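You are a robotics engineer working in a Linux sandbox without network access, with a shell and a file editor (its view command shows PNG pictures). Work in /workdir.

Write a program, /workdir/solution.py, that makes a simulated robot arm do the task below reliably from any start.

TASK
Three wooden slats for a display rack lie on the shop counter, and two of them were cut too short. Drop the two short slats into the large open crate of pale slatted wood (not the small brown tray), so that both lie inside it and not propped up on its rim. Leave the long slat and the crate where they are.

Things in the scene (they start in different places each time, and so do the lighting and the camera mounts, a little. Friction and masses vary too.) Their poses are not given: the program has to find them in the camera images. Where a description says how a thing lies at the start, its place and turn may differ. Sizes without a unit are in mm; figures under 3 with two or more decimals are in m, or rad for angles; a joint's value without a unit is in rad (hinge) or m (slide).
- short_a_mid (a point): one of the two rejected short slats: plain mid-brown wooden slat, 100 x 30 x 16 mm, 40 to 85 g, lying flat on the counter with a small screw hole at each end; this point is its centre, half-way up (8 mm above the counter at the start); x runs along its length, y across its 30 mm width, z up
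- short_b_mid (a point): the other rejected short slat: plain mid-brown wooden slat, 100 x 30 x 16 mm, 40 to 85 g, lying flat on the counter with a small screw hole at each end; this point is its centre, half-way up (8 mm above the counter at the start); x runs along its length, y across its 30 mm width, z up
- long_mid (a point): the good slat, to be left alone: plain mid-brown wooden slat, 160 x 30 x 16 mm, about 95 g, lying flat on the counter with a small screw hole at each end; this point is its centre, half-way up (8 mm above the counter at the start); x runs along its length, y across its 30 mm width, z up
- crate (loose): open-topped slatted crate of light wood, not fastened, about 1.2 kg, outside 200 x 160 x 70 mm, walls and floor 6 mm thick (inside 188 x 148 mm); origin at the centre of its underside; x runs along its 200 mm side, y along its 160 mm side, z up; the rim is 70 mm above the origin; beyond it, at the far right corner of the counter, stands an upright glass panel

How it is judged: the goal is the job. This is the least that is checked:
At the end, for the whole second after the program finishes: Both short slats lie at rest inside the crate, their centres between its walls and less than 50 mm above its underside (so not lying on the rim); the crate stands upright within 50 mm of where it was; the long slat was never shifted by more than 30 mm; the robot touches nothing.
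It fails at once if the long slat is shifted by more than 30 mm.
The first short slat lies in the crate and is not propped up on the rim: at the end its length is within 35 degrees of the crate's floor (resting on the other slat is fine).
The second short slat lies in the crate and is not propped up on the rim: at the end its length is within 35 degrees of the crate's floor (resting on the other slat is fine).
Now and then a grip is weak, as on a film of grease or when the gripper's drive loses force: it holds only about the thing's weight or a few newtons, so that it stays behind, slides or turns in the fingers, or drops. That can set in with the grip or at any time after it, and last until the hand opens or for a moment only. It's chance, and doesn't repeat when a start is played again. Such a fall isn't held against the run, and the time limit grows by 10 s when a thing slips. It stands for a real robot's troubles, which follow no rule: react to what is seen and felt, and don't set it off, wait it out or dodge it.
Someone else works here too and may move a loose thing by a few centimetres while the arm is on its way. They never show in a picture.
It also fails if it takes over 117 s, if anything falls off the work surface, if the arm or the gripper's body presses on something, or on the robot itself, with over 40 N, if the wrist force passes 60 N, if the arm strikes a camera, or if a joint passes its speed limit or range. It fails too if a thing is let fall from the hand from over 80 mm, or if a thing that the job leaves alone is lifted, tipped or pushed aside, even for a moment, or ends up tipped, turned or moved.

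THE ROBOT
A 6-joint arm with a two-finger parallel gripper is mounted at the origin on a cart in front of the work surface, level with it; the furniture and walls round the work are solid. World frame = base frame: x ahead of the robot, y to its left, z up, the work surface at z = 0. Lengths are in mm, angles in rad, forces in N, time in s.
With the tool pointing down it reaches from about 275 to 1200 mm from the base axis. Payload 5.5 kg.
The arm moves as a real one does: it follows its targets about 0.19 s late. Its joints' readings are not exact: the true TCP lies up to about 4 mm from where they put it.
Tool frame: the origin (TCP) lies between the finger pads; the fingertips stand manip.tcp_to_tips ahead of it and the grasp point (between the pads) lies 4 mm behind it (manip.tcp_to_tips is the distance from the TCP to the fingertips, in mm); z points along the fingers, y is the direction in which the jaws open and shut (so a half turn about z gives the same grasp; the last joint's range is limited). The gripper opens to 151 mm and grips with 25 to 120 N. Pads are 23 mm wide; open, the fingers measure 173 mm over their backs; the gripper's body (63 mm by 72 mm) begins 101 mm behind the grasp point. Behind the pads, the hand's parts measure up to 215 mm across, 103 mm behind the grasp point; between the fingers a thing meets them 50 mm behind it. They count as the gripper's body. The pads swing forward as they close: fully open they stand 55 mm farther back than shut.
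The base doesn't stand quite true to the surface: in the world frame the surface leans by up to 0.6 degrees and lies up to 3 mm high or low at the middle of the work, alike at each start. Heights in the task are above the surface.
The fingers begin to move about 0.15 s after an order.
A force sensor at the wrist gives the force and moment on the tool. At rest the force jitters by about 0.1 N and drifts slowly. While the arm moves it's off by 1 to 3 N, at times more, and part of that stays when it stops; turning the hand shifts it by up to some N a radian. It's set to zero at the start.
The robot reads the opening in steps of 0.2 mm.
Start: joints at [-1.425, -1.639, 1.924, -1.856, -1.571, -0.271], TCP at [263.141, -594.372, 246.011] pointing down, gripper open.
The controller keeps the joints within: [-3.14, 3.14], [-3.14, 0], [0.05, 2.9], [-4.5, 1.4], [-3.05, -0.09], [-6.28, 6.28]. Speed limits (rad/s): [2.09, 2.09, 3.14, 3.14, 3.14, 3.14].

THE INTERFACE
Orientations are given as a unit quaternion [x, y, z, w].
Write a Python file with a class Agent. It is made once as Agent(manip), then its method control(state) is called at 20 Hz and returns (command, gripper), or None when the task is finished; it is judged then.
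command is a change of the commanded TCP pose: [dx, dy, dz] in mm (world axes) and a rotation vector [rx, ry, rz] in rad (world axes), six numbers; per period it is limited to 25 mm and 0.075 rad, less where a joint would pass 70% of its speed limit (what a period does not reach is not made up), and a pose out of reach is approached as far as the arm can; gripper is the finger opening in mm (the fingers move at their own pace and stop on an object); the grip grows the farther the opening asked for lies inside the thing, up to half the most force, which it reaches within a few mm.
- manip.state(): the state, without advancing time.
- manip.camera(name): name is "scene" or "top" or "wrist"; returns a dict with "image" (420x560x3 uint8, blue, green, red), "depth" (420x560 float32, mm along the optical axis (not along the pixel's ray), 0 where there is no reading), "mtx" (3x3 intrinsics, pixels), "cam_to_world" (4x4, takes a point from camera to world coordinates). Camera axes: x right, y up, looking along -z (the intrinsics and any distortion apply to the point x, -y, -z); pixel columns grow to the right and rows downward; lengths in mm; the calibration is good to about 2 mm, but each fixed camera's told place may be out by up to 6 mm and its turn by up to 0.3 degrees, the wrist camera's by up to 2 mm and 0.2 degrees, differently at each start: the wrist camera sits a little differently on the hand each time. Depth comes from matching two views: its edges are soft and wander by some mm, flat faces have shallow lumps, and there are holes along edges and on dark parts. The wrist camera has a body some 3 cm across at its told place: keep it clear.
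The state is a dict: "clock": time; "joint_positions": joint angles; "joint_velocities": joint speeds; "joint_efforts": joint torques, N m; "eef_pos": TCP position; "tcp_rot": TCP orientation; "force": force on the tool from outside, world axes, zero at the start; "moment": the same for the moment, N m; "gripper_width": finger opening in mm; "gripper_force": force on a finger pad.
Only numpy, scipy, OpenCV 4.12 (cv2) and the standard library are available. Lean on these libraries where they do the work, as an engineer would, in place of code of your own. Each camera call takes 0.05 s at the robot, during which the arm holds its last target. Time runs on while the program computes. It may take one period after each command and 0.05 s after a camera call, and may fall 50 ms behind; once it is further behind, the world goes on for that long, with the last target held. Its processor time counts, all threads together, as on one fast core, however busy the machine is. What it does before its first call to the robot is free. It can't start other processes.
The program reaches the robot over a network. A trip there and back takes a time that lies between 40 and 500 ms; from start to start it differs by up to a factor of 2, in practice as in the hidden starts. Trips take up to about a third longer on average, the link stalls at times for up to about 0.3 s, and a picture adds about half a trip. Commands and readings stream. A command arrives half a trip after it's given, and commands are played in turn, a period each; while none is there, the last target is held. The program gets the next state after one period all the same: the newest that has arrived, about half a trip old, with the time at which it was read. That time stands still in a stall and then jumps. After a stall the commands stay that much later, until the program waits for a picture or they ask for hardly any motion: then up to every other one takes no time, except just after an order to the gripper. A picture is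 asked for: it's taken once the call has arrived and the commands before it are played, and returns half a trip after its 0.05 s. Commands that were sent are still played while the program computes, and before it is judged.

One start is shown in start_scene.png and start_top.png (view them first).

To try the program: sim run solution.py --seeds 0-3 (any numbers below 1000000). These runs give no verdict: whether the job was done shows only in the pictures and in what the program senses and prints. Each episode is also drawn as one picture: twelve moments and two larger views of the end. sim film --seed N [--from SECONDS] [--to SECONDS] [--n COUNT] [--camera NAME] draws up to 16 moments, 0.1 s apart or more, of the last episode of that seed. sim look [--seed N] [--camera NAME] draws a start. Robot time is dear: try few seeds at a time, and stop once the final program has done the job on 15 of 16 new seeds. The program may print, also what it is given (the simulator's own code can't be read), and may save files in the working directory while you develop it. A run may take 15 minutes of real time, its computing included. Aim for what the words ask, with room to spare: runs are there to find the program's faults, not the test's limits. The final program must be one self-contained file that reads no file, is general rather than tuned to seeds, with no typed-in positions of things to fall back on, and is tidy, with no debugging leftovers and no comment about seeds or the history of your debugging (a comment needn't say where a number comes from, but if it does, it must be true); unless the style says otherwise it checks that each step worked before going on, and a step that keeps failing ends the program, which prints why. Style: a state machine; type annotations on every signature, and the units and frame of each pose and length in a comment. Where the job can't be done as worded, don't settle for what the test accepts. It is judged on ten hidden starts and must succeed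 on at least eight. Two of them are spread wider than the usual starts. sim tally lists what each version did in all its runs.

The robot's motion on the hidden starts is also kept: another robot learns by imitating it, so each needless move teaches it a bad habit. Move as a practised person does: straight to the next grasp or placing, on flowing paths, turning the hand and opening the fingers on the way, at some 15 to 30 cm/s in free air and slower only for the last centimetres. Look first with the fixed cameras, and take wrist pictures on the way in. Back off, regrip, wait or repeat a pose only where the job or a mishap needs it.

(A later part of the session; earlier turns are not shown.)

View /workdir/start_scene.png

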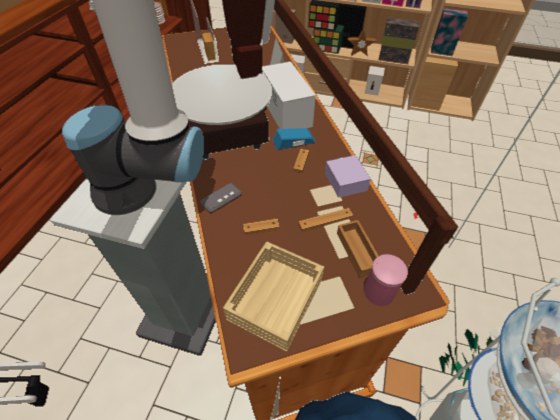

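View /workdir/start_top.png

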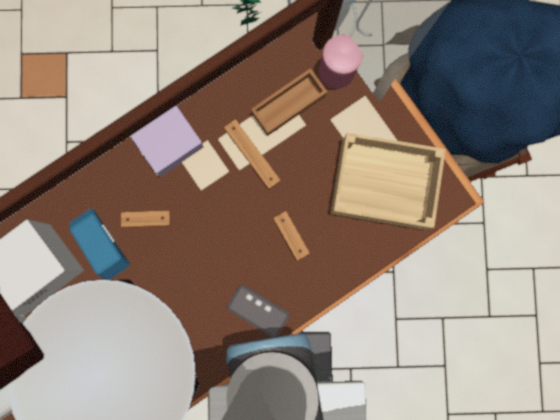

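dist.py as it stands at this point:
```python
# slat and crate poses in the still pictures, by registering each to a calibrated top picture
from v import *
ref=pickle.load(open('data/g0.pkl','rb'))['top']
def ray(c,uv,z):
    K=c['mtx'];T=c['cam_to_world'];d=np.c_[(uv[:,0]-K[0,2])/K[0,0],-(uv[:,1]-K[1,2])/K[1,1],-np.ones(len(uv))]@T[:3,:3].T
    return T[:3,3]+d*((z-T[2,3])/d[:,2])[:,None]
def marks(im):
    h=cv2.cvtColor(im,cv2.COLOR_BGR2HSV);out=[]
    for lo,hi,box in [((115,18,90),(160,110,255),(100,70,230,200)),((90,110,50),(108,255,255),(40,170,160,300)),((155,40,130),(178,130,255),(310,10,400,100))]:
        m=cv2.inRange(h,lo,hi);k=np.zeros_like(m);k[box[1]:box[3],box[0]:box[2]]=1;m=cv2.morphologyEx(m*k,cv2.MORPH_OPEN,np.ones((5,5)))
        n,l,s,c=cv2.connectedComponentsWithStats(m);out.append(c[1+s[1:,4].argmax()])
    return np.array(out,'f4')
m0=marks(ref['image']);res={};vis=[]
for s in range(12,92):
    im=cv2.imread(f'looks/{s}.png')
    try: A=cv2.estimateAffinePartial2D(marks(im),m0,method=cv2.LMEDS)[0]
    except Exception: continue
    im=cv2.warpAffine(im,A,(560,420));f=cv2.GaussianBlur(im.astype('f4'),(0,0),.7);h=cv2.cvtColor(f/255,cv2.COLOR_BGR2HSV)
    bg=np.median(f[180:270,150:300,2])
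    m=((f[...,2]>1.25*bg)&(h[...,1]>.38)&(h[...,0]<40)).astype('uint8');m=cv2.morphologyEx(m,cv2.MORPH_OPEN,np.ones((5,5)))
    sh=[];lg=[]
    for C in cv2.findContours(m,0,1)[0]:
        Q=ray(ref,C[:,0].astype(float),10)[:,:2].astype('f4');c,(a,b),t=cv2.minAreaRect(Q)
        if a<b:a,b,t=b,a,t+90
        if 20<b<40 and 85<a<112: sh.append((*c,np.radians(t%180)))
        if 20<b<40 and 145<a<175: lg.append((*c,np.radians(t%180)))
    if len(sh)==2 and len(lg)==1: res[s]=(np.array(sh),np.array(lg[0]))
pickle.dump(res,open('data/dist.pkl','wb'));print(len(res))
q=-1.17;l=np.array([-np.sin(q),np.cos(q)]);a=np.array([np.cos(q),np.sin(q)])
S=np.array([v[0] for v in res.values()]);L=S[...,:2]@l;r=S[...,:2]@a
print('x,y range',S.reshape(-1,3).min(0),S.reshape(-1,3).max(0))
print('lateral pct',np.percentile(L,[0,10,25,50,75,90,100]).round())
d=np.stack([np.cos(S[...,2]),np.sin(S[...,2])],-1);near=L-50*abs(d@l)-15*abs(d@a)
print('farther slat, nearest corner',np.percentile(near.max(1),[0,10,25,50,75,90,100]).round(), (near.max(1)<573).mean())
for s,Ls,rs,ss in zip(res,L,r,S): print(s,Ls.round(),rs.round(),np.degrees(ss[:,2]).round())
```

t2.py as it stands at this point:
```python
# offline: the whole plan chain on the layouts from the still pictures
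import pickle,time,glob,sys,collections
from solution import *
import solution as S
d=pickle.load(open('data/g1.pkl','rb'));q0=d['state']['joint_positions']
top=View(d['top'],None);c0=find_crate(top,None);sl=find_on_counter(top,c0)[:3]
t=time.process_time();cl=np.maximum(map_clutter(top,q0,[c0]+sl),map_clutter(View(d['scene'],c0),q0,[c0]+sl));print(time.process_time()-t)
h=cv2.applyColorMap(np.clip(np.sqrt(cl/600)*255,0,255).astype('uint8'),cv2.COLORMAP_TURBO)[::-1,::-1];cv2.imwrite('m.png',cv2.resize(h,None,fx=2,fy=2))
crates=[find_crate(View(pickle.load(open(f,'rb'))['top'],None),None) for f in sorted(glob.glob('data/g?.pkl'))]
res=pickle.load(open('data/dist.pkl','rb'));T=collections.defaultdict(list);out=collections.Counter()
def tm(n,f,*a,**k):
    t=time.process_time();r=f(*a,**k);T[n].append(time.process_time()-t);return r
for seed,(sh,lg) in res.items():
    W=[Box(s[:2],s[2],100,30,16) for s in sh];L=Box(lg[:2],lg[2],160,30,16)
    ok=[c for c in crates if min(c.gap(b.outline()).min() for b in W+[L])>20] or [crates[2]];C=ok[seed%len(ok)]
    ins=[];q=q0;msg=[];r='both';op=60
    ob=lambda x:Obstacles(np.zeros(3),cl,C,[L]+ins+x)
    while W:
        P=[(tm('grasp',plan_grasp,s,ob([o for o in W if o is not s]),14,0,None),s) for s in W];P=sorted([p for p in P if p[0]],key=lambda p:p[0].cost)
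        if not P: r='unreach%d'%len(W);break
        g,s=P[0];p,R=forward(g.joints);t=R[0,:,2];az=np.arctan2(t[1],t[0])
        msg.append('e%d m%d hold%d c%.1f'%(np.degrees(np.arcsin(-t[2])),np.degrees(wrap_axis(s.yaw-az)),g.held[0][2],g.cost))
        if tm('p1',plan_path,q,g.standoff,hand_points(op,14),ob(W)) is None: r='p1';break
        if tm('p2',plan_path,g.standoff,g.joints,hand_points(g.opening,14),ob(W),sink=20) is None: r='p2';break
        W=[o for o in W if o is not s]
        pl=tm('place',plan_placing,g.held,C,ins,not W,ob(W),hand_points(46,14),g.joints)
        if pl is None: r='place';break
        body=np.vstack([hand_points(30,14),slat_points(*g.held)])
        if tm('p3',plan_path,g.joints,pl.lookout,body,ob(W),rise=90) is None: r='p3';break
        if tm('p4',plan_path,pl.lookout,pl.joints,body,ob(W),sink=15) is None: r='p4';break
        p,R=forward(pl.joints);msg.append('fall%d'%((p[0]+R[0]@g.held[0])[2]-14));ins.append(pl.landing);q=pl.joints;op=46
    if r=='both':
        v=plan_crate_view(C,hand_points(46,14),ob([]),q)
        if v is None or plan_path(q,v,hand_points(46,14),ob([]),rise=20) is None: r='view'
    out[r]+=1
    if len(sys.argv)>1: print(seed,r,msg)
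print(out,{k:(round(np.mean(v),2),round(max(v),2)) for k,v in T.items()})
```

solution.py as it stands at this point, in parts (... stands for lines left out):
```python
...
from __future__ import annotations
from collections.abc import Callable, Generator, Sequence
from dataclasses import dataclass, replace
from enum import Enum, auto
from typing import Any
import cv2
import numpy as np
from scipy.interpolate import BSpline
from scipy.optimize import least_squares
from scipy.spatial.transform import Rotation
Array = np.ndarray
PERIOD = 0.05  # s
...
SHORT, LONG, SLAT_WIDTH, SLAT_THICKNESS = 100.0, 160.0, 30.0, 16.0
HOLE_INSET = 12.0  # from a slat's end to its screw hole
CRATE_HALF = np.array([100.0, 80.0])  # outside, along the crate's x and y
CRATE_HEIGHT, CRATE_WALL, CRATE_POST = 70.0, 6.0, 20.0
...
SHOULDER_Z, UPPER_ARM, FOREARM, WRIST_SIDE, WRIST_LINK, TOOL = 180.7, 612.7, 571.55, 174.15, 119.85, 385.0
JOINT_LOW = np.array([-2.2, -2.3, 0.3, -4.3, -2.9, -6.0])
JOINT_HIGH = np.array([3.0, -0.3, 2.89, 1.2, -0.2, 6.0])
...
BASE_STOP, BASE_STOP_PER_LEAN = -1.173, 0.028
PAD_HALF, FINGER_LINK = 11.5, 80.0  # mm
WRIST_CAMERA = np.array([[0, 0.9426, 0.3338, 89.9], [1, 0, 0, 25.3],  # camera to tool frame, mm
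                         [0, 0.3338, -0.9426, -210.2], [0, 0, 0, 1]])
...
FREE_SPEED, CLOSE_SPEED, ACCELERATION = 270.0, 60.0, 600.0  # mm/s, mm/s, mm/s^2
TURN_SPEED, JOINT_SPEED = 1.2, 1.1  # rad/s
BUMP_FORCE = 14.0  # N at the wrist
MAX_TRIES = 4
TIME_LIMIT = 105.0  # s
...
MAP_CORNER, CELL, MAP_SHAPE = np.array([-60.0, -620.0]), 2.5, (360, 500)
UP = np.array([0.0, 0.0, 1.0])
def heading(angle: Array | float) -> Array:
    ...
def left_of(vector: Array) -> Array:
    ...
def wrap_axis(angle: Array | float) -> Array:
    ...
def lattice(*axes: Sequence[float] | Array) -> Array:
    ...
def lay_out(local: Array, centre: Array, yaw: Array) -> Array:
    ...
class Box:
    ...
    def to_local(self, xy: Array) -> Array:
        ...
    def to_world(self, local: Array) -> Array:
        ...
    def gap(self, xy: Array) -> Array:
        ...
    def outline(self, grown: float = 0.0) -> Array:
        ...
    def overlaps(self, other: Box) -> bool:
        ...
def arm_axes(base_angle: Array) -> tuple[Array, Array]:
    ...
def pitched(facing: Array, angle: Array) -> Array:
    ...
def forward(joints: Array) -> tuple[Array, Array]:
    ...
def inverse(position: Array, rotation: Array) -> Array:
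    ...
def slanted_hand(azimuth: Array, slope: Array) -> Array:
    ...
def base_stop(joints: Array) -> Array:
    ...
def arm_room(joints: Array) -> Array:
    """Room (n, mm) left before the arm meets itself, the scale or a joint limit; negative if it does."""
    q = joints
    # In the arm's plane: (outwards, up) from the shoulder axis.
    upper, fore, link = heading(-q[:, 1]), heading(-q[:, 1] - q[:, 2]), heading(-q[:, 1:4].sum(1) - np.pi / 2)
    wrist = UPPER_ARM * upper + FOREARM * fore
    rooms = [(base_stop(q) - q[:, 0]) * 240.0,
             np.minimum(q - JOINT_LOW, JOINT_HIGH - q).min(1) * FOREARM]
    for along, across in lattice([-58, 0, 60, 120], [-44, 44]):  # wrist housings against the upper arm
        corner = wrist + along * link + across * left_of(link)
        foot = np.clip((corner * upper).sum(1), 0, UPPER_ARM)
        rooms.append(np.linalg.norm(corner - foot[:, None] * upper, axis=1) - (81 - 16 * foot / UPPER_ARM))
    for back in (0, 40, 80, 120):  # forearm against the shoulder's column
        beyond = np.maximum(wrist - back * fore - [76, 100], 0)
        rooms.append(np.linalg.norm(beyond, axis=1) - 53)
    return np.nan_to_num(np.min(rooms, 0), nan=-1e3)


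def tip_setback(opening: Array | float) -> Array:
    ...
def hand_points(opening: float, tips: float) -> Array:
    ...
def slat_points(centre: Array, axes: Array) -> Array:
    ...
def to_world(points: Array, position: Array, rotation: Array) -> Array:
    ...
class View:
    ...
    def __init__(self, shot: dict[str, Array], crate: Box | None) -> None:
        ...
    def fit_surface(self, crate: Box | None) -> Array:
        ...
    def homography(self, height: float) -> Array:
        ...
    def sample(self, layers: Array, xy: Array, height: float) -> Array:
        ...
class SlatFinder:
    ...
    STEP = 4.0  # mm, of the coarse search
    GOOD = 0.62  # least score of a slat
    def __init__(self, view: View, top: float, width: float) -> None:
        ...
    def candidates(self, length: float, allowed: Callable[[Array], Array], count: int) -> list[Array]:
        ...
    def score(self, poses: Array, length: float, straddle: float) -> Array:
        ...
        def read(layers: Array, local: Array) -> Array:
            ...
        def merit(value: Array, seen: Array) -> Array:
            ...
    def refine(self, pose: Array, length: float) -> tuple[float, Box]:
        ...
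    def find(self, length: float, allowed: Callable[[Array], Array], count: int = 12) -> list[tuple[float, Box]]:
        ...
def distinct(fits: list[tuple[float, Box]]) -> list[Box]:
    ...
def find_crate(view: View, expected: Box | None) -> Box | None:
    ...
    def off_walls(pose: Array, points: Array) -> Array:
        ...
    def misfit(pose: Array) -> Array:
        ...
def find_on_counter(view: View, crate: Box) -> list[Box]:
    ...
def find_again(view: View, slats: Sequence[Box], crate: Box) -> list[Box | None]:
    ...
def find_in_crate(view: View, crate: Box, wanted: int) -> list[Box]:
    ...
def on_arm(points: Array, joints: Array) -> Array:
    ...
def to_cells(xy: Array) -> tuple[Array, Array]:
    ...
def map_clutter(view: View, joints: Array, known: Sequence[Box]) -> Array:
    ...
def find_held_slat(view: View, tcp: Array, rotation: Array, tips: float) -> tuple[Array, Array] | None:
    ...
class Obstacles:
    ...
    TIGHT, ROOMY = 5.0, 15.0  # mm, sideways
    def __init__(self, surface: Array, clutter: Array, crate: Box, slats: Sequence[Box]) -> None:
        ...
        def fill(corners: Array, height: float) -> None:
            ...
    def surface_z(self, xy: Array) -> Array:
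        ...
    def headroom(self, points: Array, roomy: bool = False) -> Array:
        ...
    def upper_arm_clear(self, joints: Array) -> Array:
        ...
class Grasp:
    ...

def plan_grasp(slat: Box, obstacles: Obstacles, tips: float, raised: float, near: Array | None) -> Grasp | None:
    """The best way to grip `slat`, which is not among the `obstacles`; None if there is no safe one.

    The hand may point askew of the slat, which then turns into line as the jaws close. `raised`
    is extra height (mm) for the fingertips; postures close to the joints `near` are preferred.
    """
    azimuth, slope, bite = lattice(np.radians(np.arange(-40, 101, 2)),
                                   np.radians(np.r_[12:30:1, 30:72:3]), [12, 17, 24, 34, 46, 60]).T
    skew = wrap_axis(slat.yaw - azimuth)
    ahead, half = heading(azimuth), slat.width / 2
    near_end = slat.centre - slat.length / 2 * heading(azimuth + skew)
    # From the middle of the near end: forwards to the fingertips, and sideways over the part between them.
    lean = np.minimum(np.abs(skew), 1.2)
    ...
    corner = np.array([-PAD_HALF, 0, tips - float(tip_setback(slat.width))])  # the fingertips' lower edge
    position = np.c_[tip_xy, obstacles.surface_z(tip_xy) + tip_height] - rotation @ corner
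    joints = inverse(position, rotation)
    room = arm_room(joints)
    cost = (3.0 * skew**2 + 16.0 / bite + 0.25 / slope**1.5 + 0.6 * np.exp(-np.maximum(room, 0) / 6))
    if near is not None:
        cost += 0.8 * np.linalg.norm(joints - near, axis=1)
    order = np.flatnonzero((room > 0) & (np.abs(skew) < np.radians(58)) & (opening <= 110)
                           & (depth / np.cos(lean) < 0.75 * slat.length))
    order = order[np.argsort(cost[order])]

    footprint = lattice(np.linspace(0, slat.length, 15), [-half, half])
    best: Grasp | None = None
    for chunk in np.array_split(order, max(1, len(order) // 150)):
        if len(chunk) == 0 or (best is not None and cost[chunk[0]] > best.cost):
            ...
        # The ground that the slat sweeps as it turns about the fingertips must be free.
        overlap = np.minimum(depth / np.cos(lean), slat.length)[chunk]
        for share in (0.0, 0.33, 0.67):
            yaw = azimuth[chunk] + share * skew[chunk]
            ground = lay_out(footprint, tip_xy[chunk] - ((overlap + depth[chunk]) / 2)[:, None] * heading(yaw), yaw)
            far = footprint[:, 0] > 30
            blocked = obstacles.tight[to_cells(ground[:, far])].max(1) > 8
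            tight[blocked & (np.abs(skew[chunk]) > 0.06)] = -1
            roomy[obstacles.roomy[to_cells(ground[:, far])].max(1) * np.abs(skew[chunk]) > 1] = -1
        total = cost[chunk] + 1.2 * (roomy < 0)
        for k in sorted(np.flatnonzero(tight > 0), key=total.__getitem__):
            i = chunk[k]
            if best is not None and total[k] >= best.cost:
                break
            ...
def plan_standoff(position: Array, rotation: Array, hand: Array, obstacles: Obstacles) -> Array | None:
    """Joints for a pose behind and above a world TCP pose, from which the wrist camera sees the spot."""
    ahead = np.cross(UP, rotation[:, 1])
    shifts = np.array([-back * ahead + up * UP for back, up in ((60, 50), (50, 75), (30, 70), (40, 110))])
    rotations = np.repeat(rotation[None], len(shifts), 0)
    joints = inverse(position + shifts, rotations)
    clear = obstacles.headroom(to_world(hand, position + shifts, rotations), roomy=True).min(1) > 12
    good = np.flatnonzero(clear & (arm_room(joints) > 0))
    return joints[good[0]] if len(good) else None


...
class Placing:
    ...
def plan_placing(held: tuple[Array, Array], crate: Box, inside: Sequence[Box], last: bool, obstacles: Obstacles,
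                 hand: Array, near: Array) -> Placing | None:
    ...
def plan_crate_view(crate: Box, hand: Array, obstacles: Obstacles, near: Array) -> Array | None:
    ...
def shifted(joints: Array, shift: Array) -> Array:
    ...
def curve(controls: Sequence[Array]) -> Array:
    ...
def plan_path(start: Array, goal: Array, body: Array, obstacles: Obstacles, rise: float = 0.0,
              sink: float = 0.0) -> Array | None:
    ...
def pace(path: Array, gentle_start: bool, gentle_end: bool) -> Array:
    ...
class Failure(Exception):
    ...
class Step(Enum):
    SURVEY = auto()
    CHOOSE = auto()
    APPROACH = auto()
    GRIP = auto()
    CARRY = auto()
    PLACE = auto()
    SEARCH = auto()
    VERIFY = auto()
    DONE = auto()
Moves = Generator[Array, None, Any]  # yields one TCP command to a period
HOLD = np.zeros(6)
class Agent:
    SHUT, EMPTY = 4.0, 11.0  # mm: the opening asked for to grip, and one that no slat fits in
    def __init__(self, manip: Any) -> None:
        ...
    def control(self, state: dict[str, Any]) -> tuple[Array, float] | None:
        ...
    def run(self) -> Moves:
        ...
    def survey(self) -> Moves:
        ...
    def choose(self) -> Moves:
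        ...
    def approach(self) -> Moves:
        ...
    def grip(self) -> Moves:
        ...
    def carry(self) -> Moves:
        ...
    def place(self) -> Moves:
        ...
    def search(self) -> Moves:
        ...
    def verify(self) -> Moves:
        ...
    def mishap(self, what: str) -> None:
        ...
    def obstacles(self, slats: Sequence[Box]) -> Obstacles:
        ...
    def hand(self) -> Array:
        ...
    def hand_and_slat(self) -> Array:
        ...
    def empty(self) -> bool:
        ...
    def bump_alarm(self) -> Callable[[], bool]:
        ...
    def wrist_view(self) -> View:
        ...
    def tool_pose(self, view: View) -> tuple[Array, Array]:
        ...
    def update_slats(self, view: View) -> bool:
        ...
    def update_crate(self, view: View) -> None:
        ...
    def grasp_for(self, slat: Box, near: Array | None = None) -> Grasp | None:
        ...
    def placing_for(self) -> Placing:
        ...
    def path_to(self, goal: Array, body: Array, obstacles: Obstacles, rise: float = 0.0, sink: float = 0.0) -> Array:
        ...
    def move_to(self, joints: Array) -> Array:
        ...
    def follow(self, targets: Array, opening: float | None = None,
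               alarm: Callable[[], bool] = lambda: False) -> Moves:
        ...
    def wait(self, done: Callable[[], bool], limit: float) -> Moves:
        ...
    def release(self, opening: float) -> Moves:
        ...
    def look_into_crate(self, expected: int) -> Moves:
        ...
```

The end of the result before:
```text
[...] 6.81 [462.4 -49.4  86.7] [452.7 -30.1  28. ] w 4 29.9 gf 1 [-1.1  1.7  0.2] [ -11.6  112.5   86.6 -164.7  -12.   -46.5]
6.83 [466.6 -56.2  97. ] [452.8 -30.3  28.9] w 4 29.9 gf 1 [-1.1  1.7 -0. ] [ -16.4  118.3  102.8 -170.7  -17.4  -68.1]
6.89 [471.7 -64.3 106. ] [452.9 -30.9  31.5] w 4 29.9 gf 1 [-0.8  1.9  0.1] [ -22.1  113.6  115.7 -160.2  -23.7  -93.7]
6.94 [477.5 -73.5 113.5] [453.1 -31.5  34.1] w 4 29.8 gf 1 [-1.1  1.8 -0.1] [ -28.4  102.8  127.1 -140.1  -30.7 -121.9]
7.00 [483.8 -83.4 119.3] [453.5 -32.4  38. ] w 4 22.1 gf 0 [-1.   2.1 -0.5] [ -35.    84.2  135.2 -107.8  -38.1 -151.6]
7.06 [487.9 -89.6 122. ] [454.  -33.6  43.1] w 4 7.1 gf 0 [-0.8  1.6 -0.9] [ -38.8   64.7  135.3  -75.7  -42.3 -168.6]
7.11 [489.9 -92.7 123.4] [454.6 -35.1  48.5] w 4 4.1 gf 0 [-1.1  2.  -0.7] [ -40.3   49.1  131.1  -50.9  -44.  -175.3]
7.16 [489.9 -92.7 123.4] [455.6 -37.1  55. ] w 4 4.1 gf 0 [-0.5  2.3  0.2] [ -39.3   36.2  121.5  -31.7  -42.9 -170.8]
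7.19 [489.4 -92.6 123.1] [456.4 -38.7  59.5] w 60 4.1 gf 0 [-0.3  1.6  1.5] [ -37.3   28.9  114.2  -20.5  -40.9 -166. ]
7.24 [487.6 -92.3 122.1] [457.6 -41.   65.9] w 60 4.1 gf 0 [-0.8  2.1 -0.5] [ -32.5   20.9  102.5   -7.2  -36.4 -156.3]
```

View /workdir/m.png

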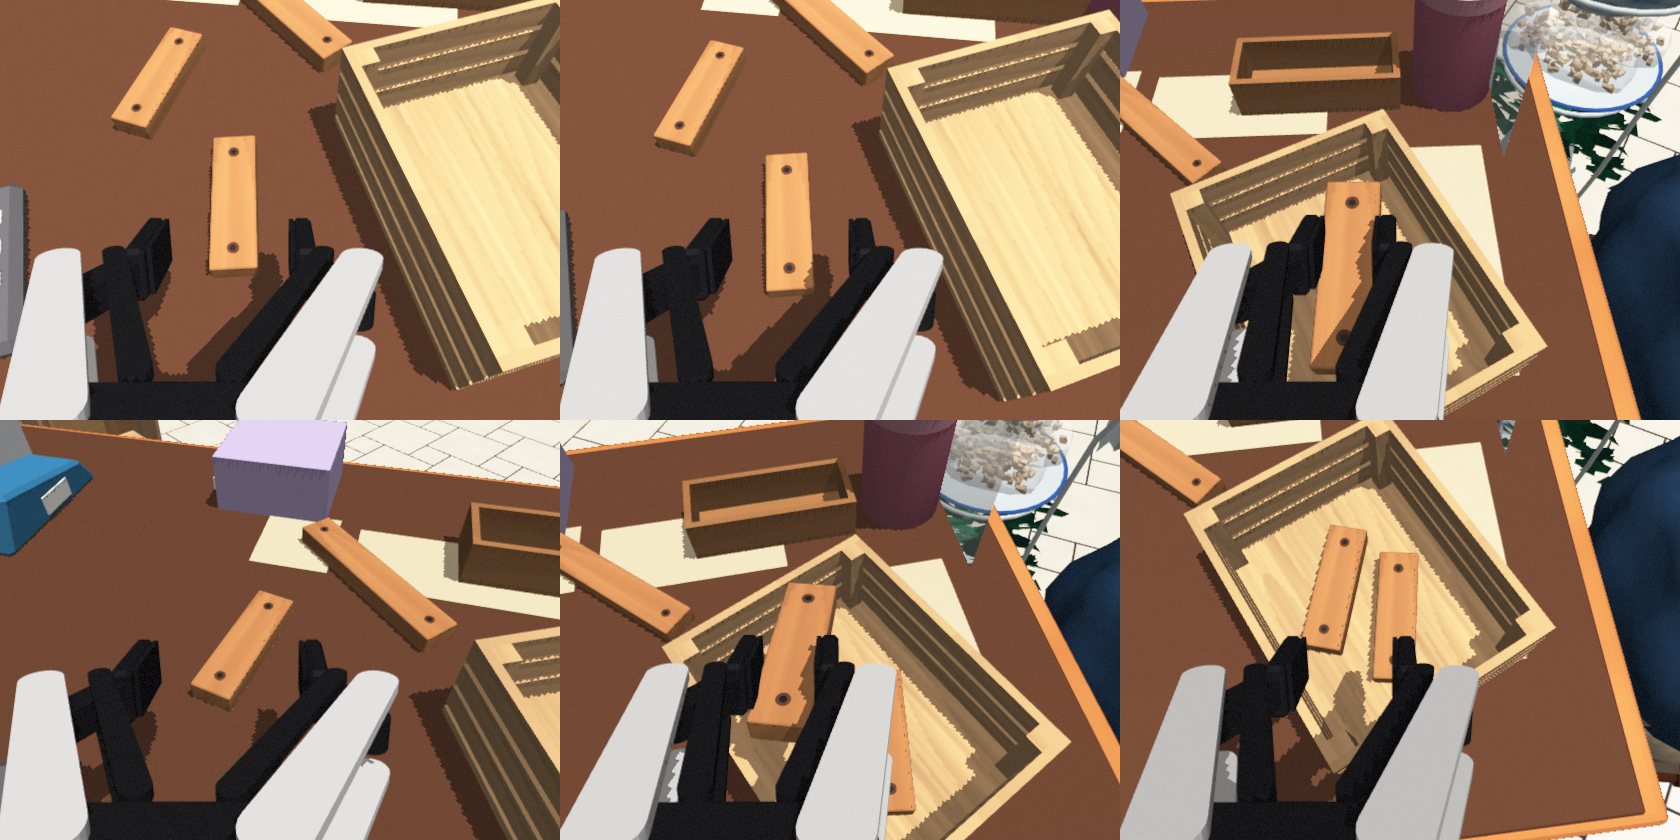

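```bash
cd /workdir; for s in $(seq 92 171); do p=$(sim look --seed $s --camera top | awk '{print $2}'); cp $p looks/$s.png; done
python3 - <<'E'
s=open('dist.py').read()
s=s.replace('range(12,92)','range(12,172)')
s=s.replace("    if len(sh)==2 and len(lg)==1: res[s]=(np.array(sh),np.array(lg[0]))","""    m=((h[...,0]>27)&(h[...,0]<75)&(h[...,1]>.27)&(f[...,1]>1.3*np.median(f[180:270,150:300,1]))).astype('uint8');m[:80]=0;m[:,:250]=0;m[270:]=0
    best=None
    for t in range(-20,60,3):
        k=np.zeros((161,161),'f4');cv2.fillConvexPoly(k,cv2.boxPoints(((80,80),(116,96),t)).astype(int),-.7);cv2.fillConvexPoly(k,cv2.boxPoints(((80,80),(104,84),t)).astype(int),1)
        r_=cv2.filter2D(m.astype('f4'),-1,k);_,mx,_,loc=cv2.minMaxLoc(r_)
        if best is None or mx>best[0]: best=(mx,loc,t)
    Q=ray(ref,np.array([best[1],best[1]+np.array([np.cos(np.radians(best[2])),np.sin(np.radians(best[2]))])*30]),60)[:,:2];cr=np.r_[Q[0],np.arctan2(*(Q[1]-Q[0])[::-1])%np.pi]
    if len(sh)==2 and len(lg)==1: res[s]=(np.array(sh),np.array(lg[0]),cr)""")
s=s[:s.index('q=-1.17')]+"print(res[21],res[15],res[77])"
open('dist2.py','w').write(s)
s=open('t2.py').read()
s=s.replace("(sh,lg) in","(sh,lg,cr) in").replace("ok=[c for c in crates if min(c.gap(b.outline()).min() for b in W+[L])>20] or [crates[2]];C=ok[seed%len(ok)]","C=Box(cr[:2],cr[2],200,160,70)")
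open('t2.py','w').write(s)
E
python3 dist2.py; cat > t3.py <<'E'
import pickle,re,sys,types,numpy as np
from concurrent.futures import ProcessPoolExecutor as PE
src=open('solution.py').read();res=pickle.load(open('data/dist.pkl','rb'))
def ev(item):
    name,subs=item;s=src
    for a,b in subs:
        assert a in s,a; s=s.replace(a,b)
    S=types.ModuleType('S');sys.modules['S']=S;exec(s,S.__dict__);B=S.Box
    d=pickle.load(open('data/g1.pkl','rb'));q0=d['state']['joint_positions']
    top=S.View(d['top'],None);c0=S.find_crate(top,None);sl=S.find_on_counter(top,c0)[:3];cl=S.map_clutter(top,q0,[c0]+sl)
    n=[0,0,0]
    for seed,(sh,lg,cr) in res.items():
        W=[B(s[:2],s[2],100,30,16) for s in sh];L=B(lg[:2],lg[2],160,30,16);C=B(cr[:2],cr[2],200,160,70)
        if 'nolong' in name: L=B(np.array([800,600.]),0,160,30,16)
        if 'nocrate' in name: C=B(np.array([800,-500.]),0,200,160,70)
        if 'noclut' in name: cl=cl*0
        f=lambda s,o:S.plan_grasp(s,S.Obstacles(np.zeros(3),cl,C,[L]+o),14,0,None) is not None
        k=0
        for a,b in (W,W[::-1]):
            if f(a,[b]): k=max(k,1+f(b,[]))
            if k==2:break
        n[k]+=1
    return name,np.round(np.array(n)/sum(n),2)
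V=[('base',[]),('nolong',[]),('nocrate',[]),('noclut',[]),('nolong nocrate noclut',[]),
('no standoff',[("clear & (arm_room(joints) > 0))\n    return joints[good[0]] if len(good) else None","clear)\n    return joints[0]")]),
('no sweep',[("tight[blocked & (np.abs(skew[chunk]) > 0.06)] = -1","pass")]),
('skew68',[("np.radians(58)","np.radians(68)"),("0.75 * slat.length","1.0 * slat.length")]),
('bite8',[("[12, 17,","[8, 12, 17,")]),
('stop+.012',[("-1.173","-1.161")]),
('self+6',[("(81 - 16","(75 - 16"),("axis=1) - 53","axis=1) - 48"),("2.89,","2.898,")]),
('slope9',[("12:30:1","8:30:1")]),
('fine',[("np.arange(-40, 101, 2)","np.arange(-40, 101, .7)"),("12:30:1","12:30:.5")]),
]
if __name__=='__main__':
  with PE(4) as p:
    for r in p.map(ev,V): print(r)
E
export OMP_NUM_THREADS=1 OPENBLAS_NUM_THREADS=1; python3 t3.py
```

```text
140
(array([[ 4.48364166e+02, -3.86402321e+01,  8.13996053e-01],
       [ 4.84801849e+02,  8.70362778e+01,  4.14917602e-01]]), array([610.00158691,  77.37688446,   1.41709598]), array([ 571.51150996, -165.55088422,    1.05937648])) (array([[449.65625   , 188.50747681,   1.23044287],
       [512.6796875 , 105.56968689,   0.6046901 ]]), array([540.50073242, -30.65697479,   1.18372237]), array([ 604.8249346 , -196.28275427,    1.1118836 ])) (array([[435.04516602, -44.37417984,   0.62232682],
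       [530.98974609, 185.24134827,   0.95010829]]), array([435.79086304, 202.68171692,   1.18640191]), array([ 582.0143942 , -132.29744641,    1.53617834]))
('base', array([0.19, 0.49, 0.32]))
('nolong', array([0.13, 0.49, 0.39]))
('nocrate', array([0.1 , 0.43, 0.47]))
('noclut', array([0.19, 0.46, 0.35]))
('nolong nocrate noclut', array([0.04, 0.34, 0.62]))
('no standoff', array([0.19, 0.49, 0.32]))
('no sweep', array([0.18, 0.48, 0.34]))
('skew68', array([0.16, 0.51, 0.33]))
('bite8', array([0.19, 0.49, 0.33]))
('stop+.012', array([0.17, 0.5 , 0.33]))
('self+6', array([0.19, 0.48, 0.34]))
('slope9', array([0.19, 0.49, 0.32]))
('fine', array([0.17, 0.49, 0.34]))
```

```bash
cd /workdir; cat > t4.py <<'E'
import pickle,sys
from solution import *
from concurrent.futures import ProcessPoolExecutor as PE
res=pickle.load(open('data/dist.pkl','rb'))
d=pickle.load(open('data/g1.pkl','rb'));q0=d['state']['joint_positions']
top=View(d['top'],None);c0=find_crate(top,None);sl=find_on_counter(top,c0)[:3];cl=map_clutter(top,q0,[c0]+sl)
hand=hand_points(0,14)
def touch(s,ob,ins=6):
    az,e,x,y=lattice(np.radians(np.arange(-20,80,2)),np.radians(np.arange(6,40,1.5)),[-50+ins,50-ins],[-15+ins,0,15-ins]).T
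    xy=s.to_world(np.c_[x,y]);R=slanted_hand(az,e);p=np.c_[xy,np.full(len(x),16)]-R@[-11.5,0,14]
    k=np.flatnonzero(arm_room(inverse(p,R))>0)
    if not len(k): return 'kin'
    return 'ok' if (ob.headroom(to_world(hand,p[k],R[k])).min(1)>3).any() else 'obst'
def ev(seed):
    sh,lg,cr=res[seed]
    W=[Box(s[:2],s[2],100,30,16) for s in sh];L=Box(lg[:2],lg[2],160,30,16);C=Box(cr[:2],cr[2],200,160,70)
    ob=Obstacles(np.zeros(3),cl,C,[L]);o=[]
    for s in W:
        if plan_grasp(s,ob,14,0,None): o.append('grasp');continue
        t=touch(s,ob)
        if t=='ok':
            t='nodrag'
            for dist in (30,60,90,120):
              for a in np.radians(np.arange(-190,-30,20)):
                v=heading(a);pts=np.vstack([s.to_world(lattice(np.linspace(-50,50,11),[-15,15]))+v*k for k in np.arange(10,dist+1,10)])
                if ob.tight[to_cells(pts)].max()<8 and plan_grasp(replace(s,centre=s.centre+v*dist),ob,14,0,None): t='drag';break
              if t=='drag':break
        o.append(t)
    return seed,o
if __name__=='__main__':
  import collections
  with PE(4) as p: R=list(p.map(ev,res))
  print(collections.Counter(tuple(sorted(o)) for s,o in R),len(R))
  im=[]
  for s,o in R:
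    if set(o)-{'grasp'} and len(im)<48:
      m=cv2.resize(cv2.imread(f'looks/{s}.png')[40:340,60:520],None,fx=.56,fy=.56,interpolation=cv2.INTER_AREA);cv2.putText(m,f'{s} {o[0]} {o[1]}',(2,14),0,.5,(0,0,255),2);im.append(m)
  cv2.imwrite('m.png',np.vstack([np.hstack(im[i:i+8]) for i in range(0,48,8)]))
E
export OMP_NUM_THREADS=1 OPENBLAS_NUM_THREADS=1; python3 t4.py
```

View /workdir/m.png

```text
Counter({('grasp', 'grasp'): 45, ('drag', 'grasp'): 40, ('grasp', 'obst'): 17, ('grasp', 'kin'): 10, ('drag', 'drag'): 7, ('drag', 'kin'): 6, ('grasp', 'nodrag'): 4, ('drag', 'obst'): 4, ('kin', 'nodrag'): 2, ('kin', 'obst'): 2, ('drag', 'nodrag'): 2, ('kin', 'kin'): 1}) 140
```

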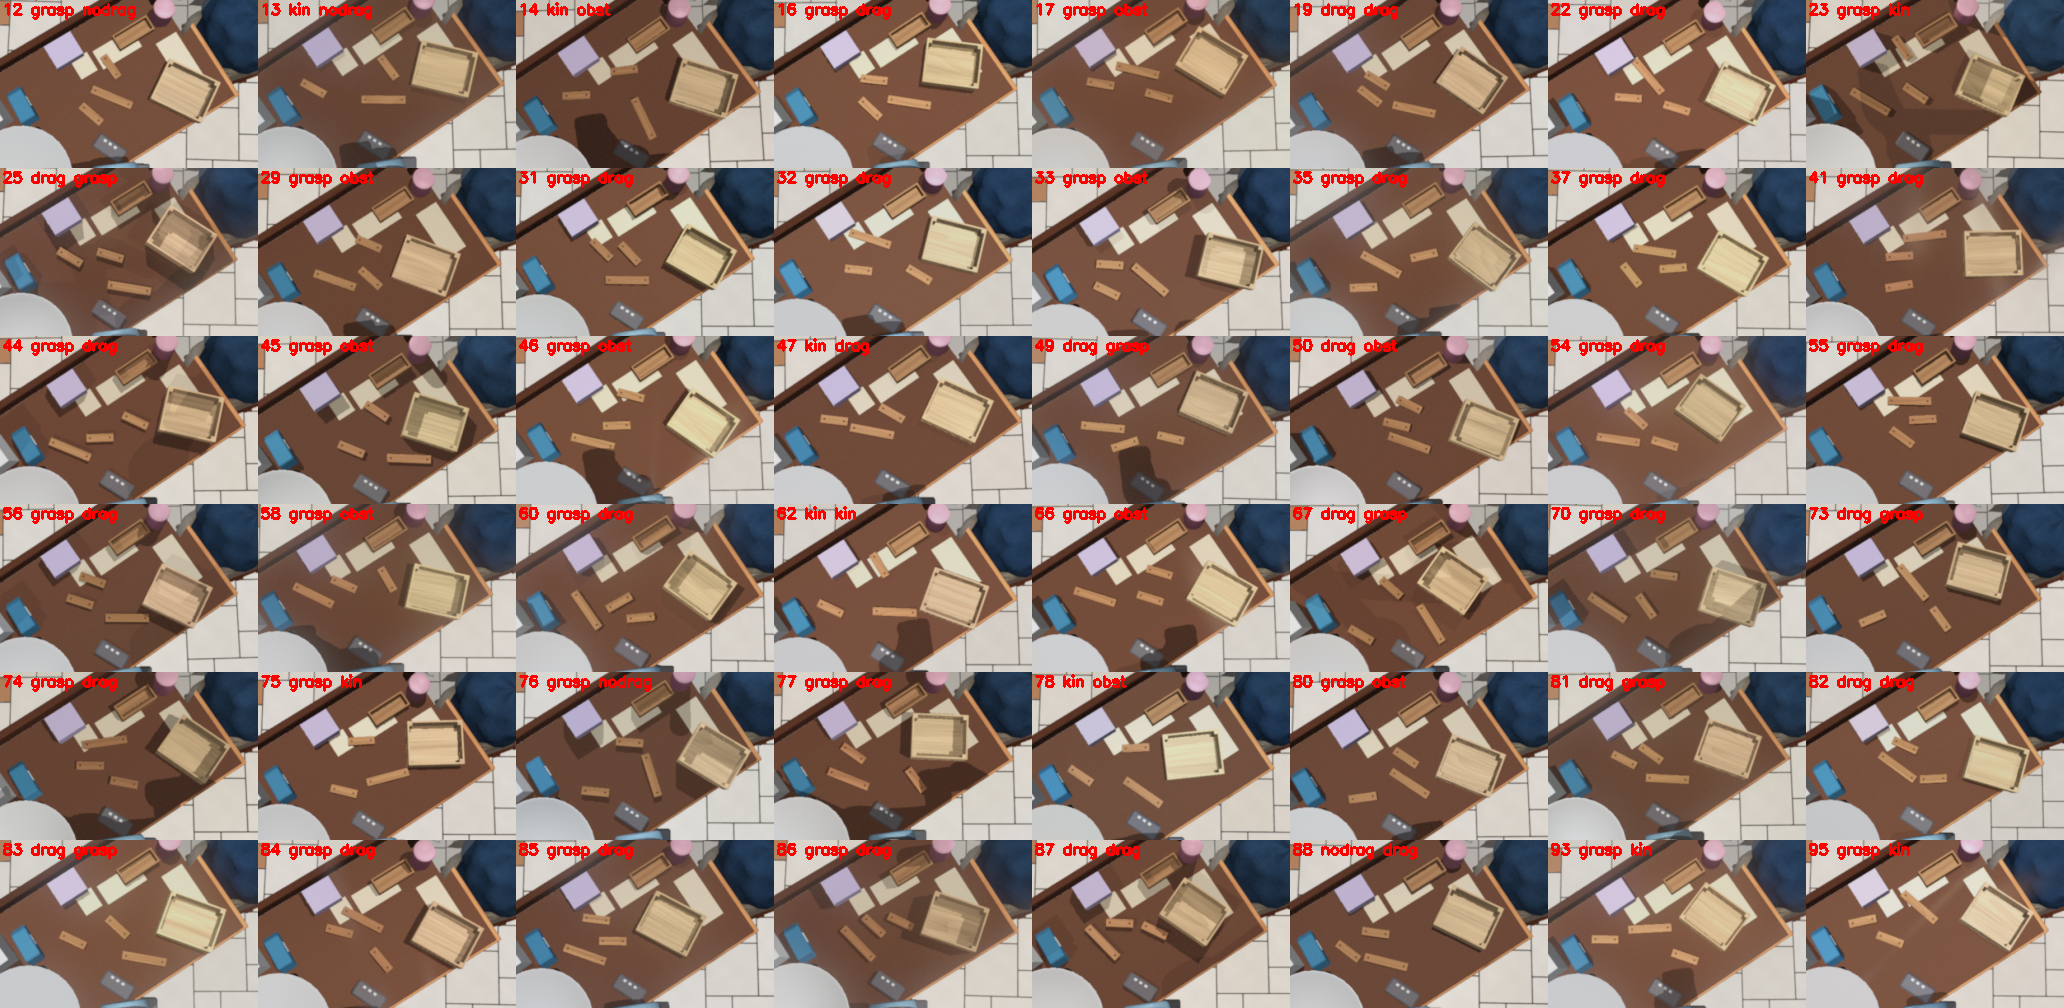

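```bash
cd /workdir; cat > t5.py <<'E'
import pickle
from solution import *
np.set_printoptions(precision=1,suppress=True,linewidth=200)
res=pickle.load(open('data/dist.pkl','rb'));cl=np.zeros(MAP_SHAPE,'f4');n=0
for seed,(sh,lg,cr) in res.items():
    W=[Box(s[:2],s[2],100,30,16) for s in sh];L=Box(lg[:2],lg[2],160,30,16);C=Box(cr[:2],cr[2],200,160,70)
    for s in W:
        ob=Obstacles(np.zeros(3),cl,C,[L]);g=plan_grasp(s,ob,14,0,None)
        if not g: continue
        ob2=Obstacles(np.zeros(3),cl,C,[L,s]);h=hand_points(g.opening,14)
        if plan_path(g.standoff,g.joints,h,ob2,sink=20) is None and n<14:
            n+=1;P=curve([g.standoff,shifted(g.joints,20*UP),g.joints])[::-6];H=ob2.headroom(to_world(h,*forward(P)))
            print(seed,g.opening,'room',arm_room(P).min().round(1),H.min(1),h[H[2].argmin()],plan_path(g.standoff,g.joints,h,ob,sink=20) is not None)
        body=np.vstack([hand_points(30,14),slat_points(*g.held)])
        pl=plan_placing(g.held,C,[],False,ob,hand_points(46,14),g.joints)
        if pl is None: print(seed,'place',g.held[0],g.held[1][:,0],C.centre)
        elif plan_path(g.joints,pl.lookout,body,ob,rise=90) is None:
            P=curve([g.joints,shifted(g.joints,115*UP),shifted(pl.lookout,25*UP),pl.lookout])[::5];print(seed,'p3',arm_room(P),ob.headroom(to_world(body,*forward(P)),True).min(1),ob.upper_arm_clear(P).all())
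E
python3 t5.py
```

```text
27 p3 [43.1 42.4 41.3 39.7 37.6 35.  32.  28.4 24.4 20.5 17.2 14.4 12.1 10.4  9.2  8.6] [ -0.   25.6 -21.4  -1.3  15.9  29.5  39.7  46.1  48.4  51.2  54.   56.5  78.   78.1  70.2  65. ] True
36 110.0 room 10.4 [ 12.1  15.  -36.  -33.2 -30.5 -27.8 -24.9 -21.9  34.7  38.4  42.7  47.7  53.7  60.8] [-20.5  88.  -68.9] False
38 60.0 room 39.4 [  6.    9.1  12.1 -35.4  18.6  22.   25.4  29.1  32.9  36.9  41.1  45.5  50.2  55.2] [-11.5  41.    7.7] False
38 p3 [39.4 38.8 37.9 36.6 35.  33.1 30.8 28.2 25.3 22.4 20.  17.9 16.3 15.  14.1 13.7] [-0.  25.3 -8.8 -2.9 12.3 23.9 31.6 35.4 36.9 37.7 53.5 59.  72.8 86.3 88.2 79.6] True
59 60.0 room 25.2 [  6.2   9.3  12.4 -35.8  18.9  22.3  25.8  29.5  33.3  37.3  41.5  45.9  50.5  55.4] [-11.5  41.    7.7] False
73 place [-16.    0.    2.3] [0.7 0.  0.7] [ 603.2 -174.5]
77 place [-16.    0.    2.3] [0.7 0.  0.7] [ 582.  -132.3]
79 80.0 room 1.3 [  5.8   8.9  12.1  15.4  19.   22.9  27.1  31.9 -13.5  -7.2  50.6   3.8  68.1  78.9] [-11.5  51.    2.7] False
79 p3 [ 1.3  1.1  1.3  1.7  2.5  3.6  5.   6.7  8.7 10.7 12.4 13.9 15.1 16.  16.7 17.1] [-42.4 -22.5  -3.6  14.4  31.5  51.4  61.4  74.7  61.1  53.2  43.8  41.5 103.1  98.3  92.6  84.8] True
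85 80.0 room 0.2 [  6.7   9.6  12.5 -43.5  18.3 -37.5  24.5  27.8  31.4  35.3  39.5  44.3  49.6  55.6] [-11.5  51.    2.7] False
95 place [ 0.2 -0.  30.4] [0.4 0.  0.9] [635.8 -11.3]
143 p3 [ 6.3  5.8  5.5  5.4  5.5  5.8  6.3  7.   7.9  8.8  9.6 10.3 10.9 11.3 11.6 11.8] [-16.    8.1  31.   52.2  70.7  86.1 101.1 112.3 119.   55.7  47.   45.1  92.8  99.1  95.4  61.7] True
147 60.0 room 4.1 [  6.4   9.5 -26.7 -23.4 -20.1 -16.7 -13.2  -9.5  -5.6  -1.6   2.6   6.9  11.5  16.4] [-20.5  63.  -52.3] False
152 p3 [25.7 25.2 24.5 23.7 22.8 21.8 20.6 19.2 17.7 16.3 15.1 14.1 13.3 12.7 12.4 12.2] [ 0.  25.  47.2 -3.9 11.2 22.6 30.3 35.  36.7 37.7 38.1 37.7 36.6 34.4 31.1 26.5] True
```

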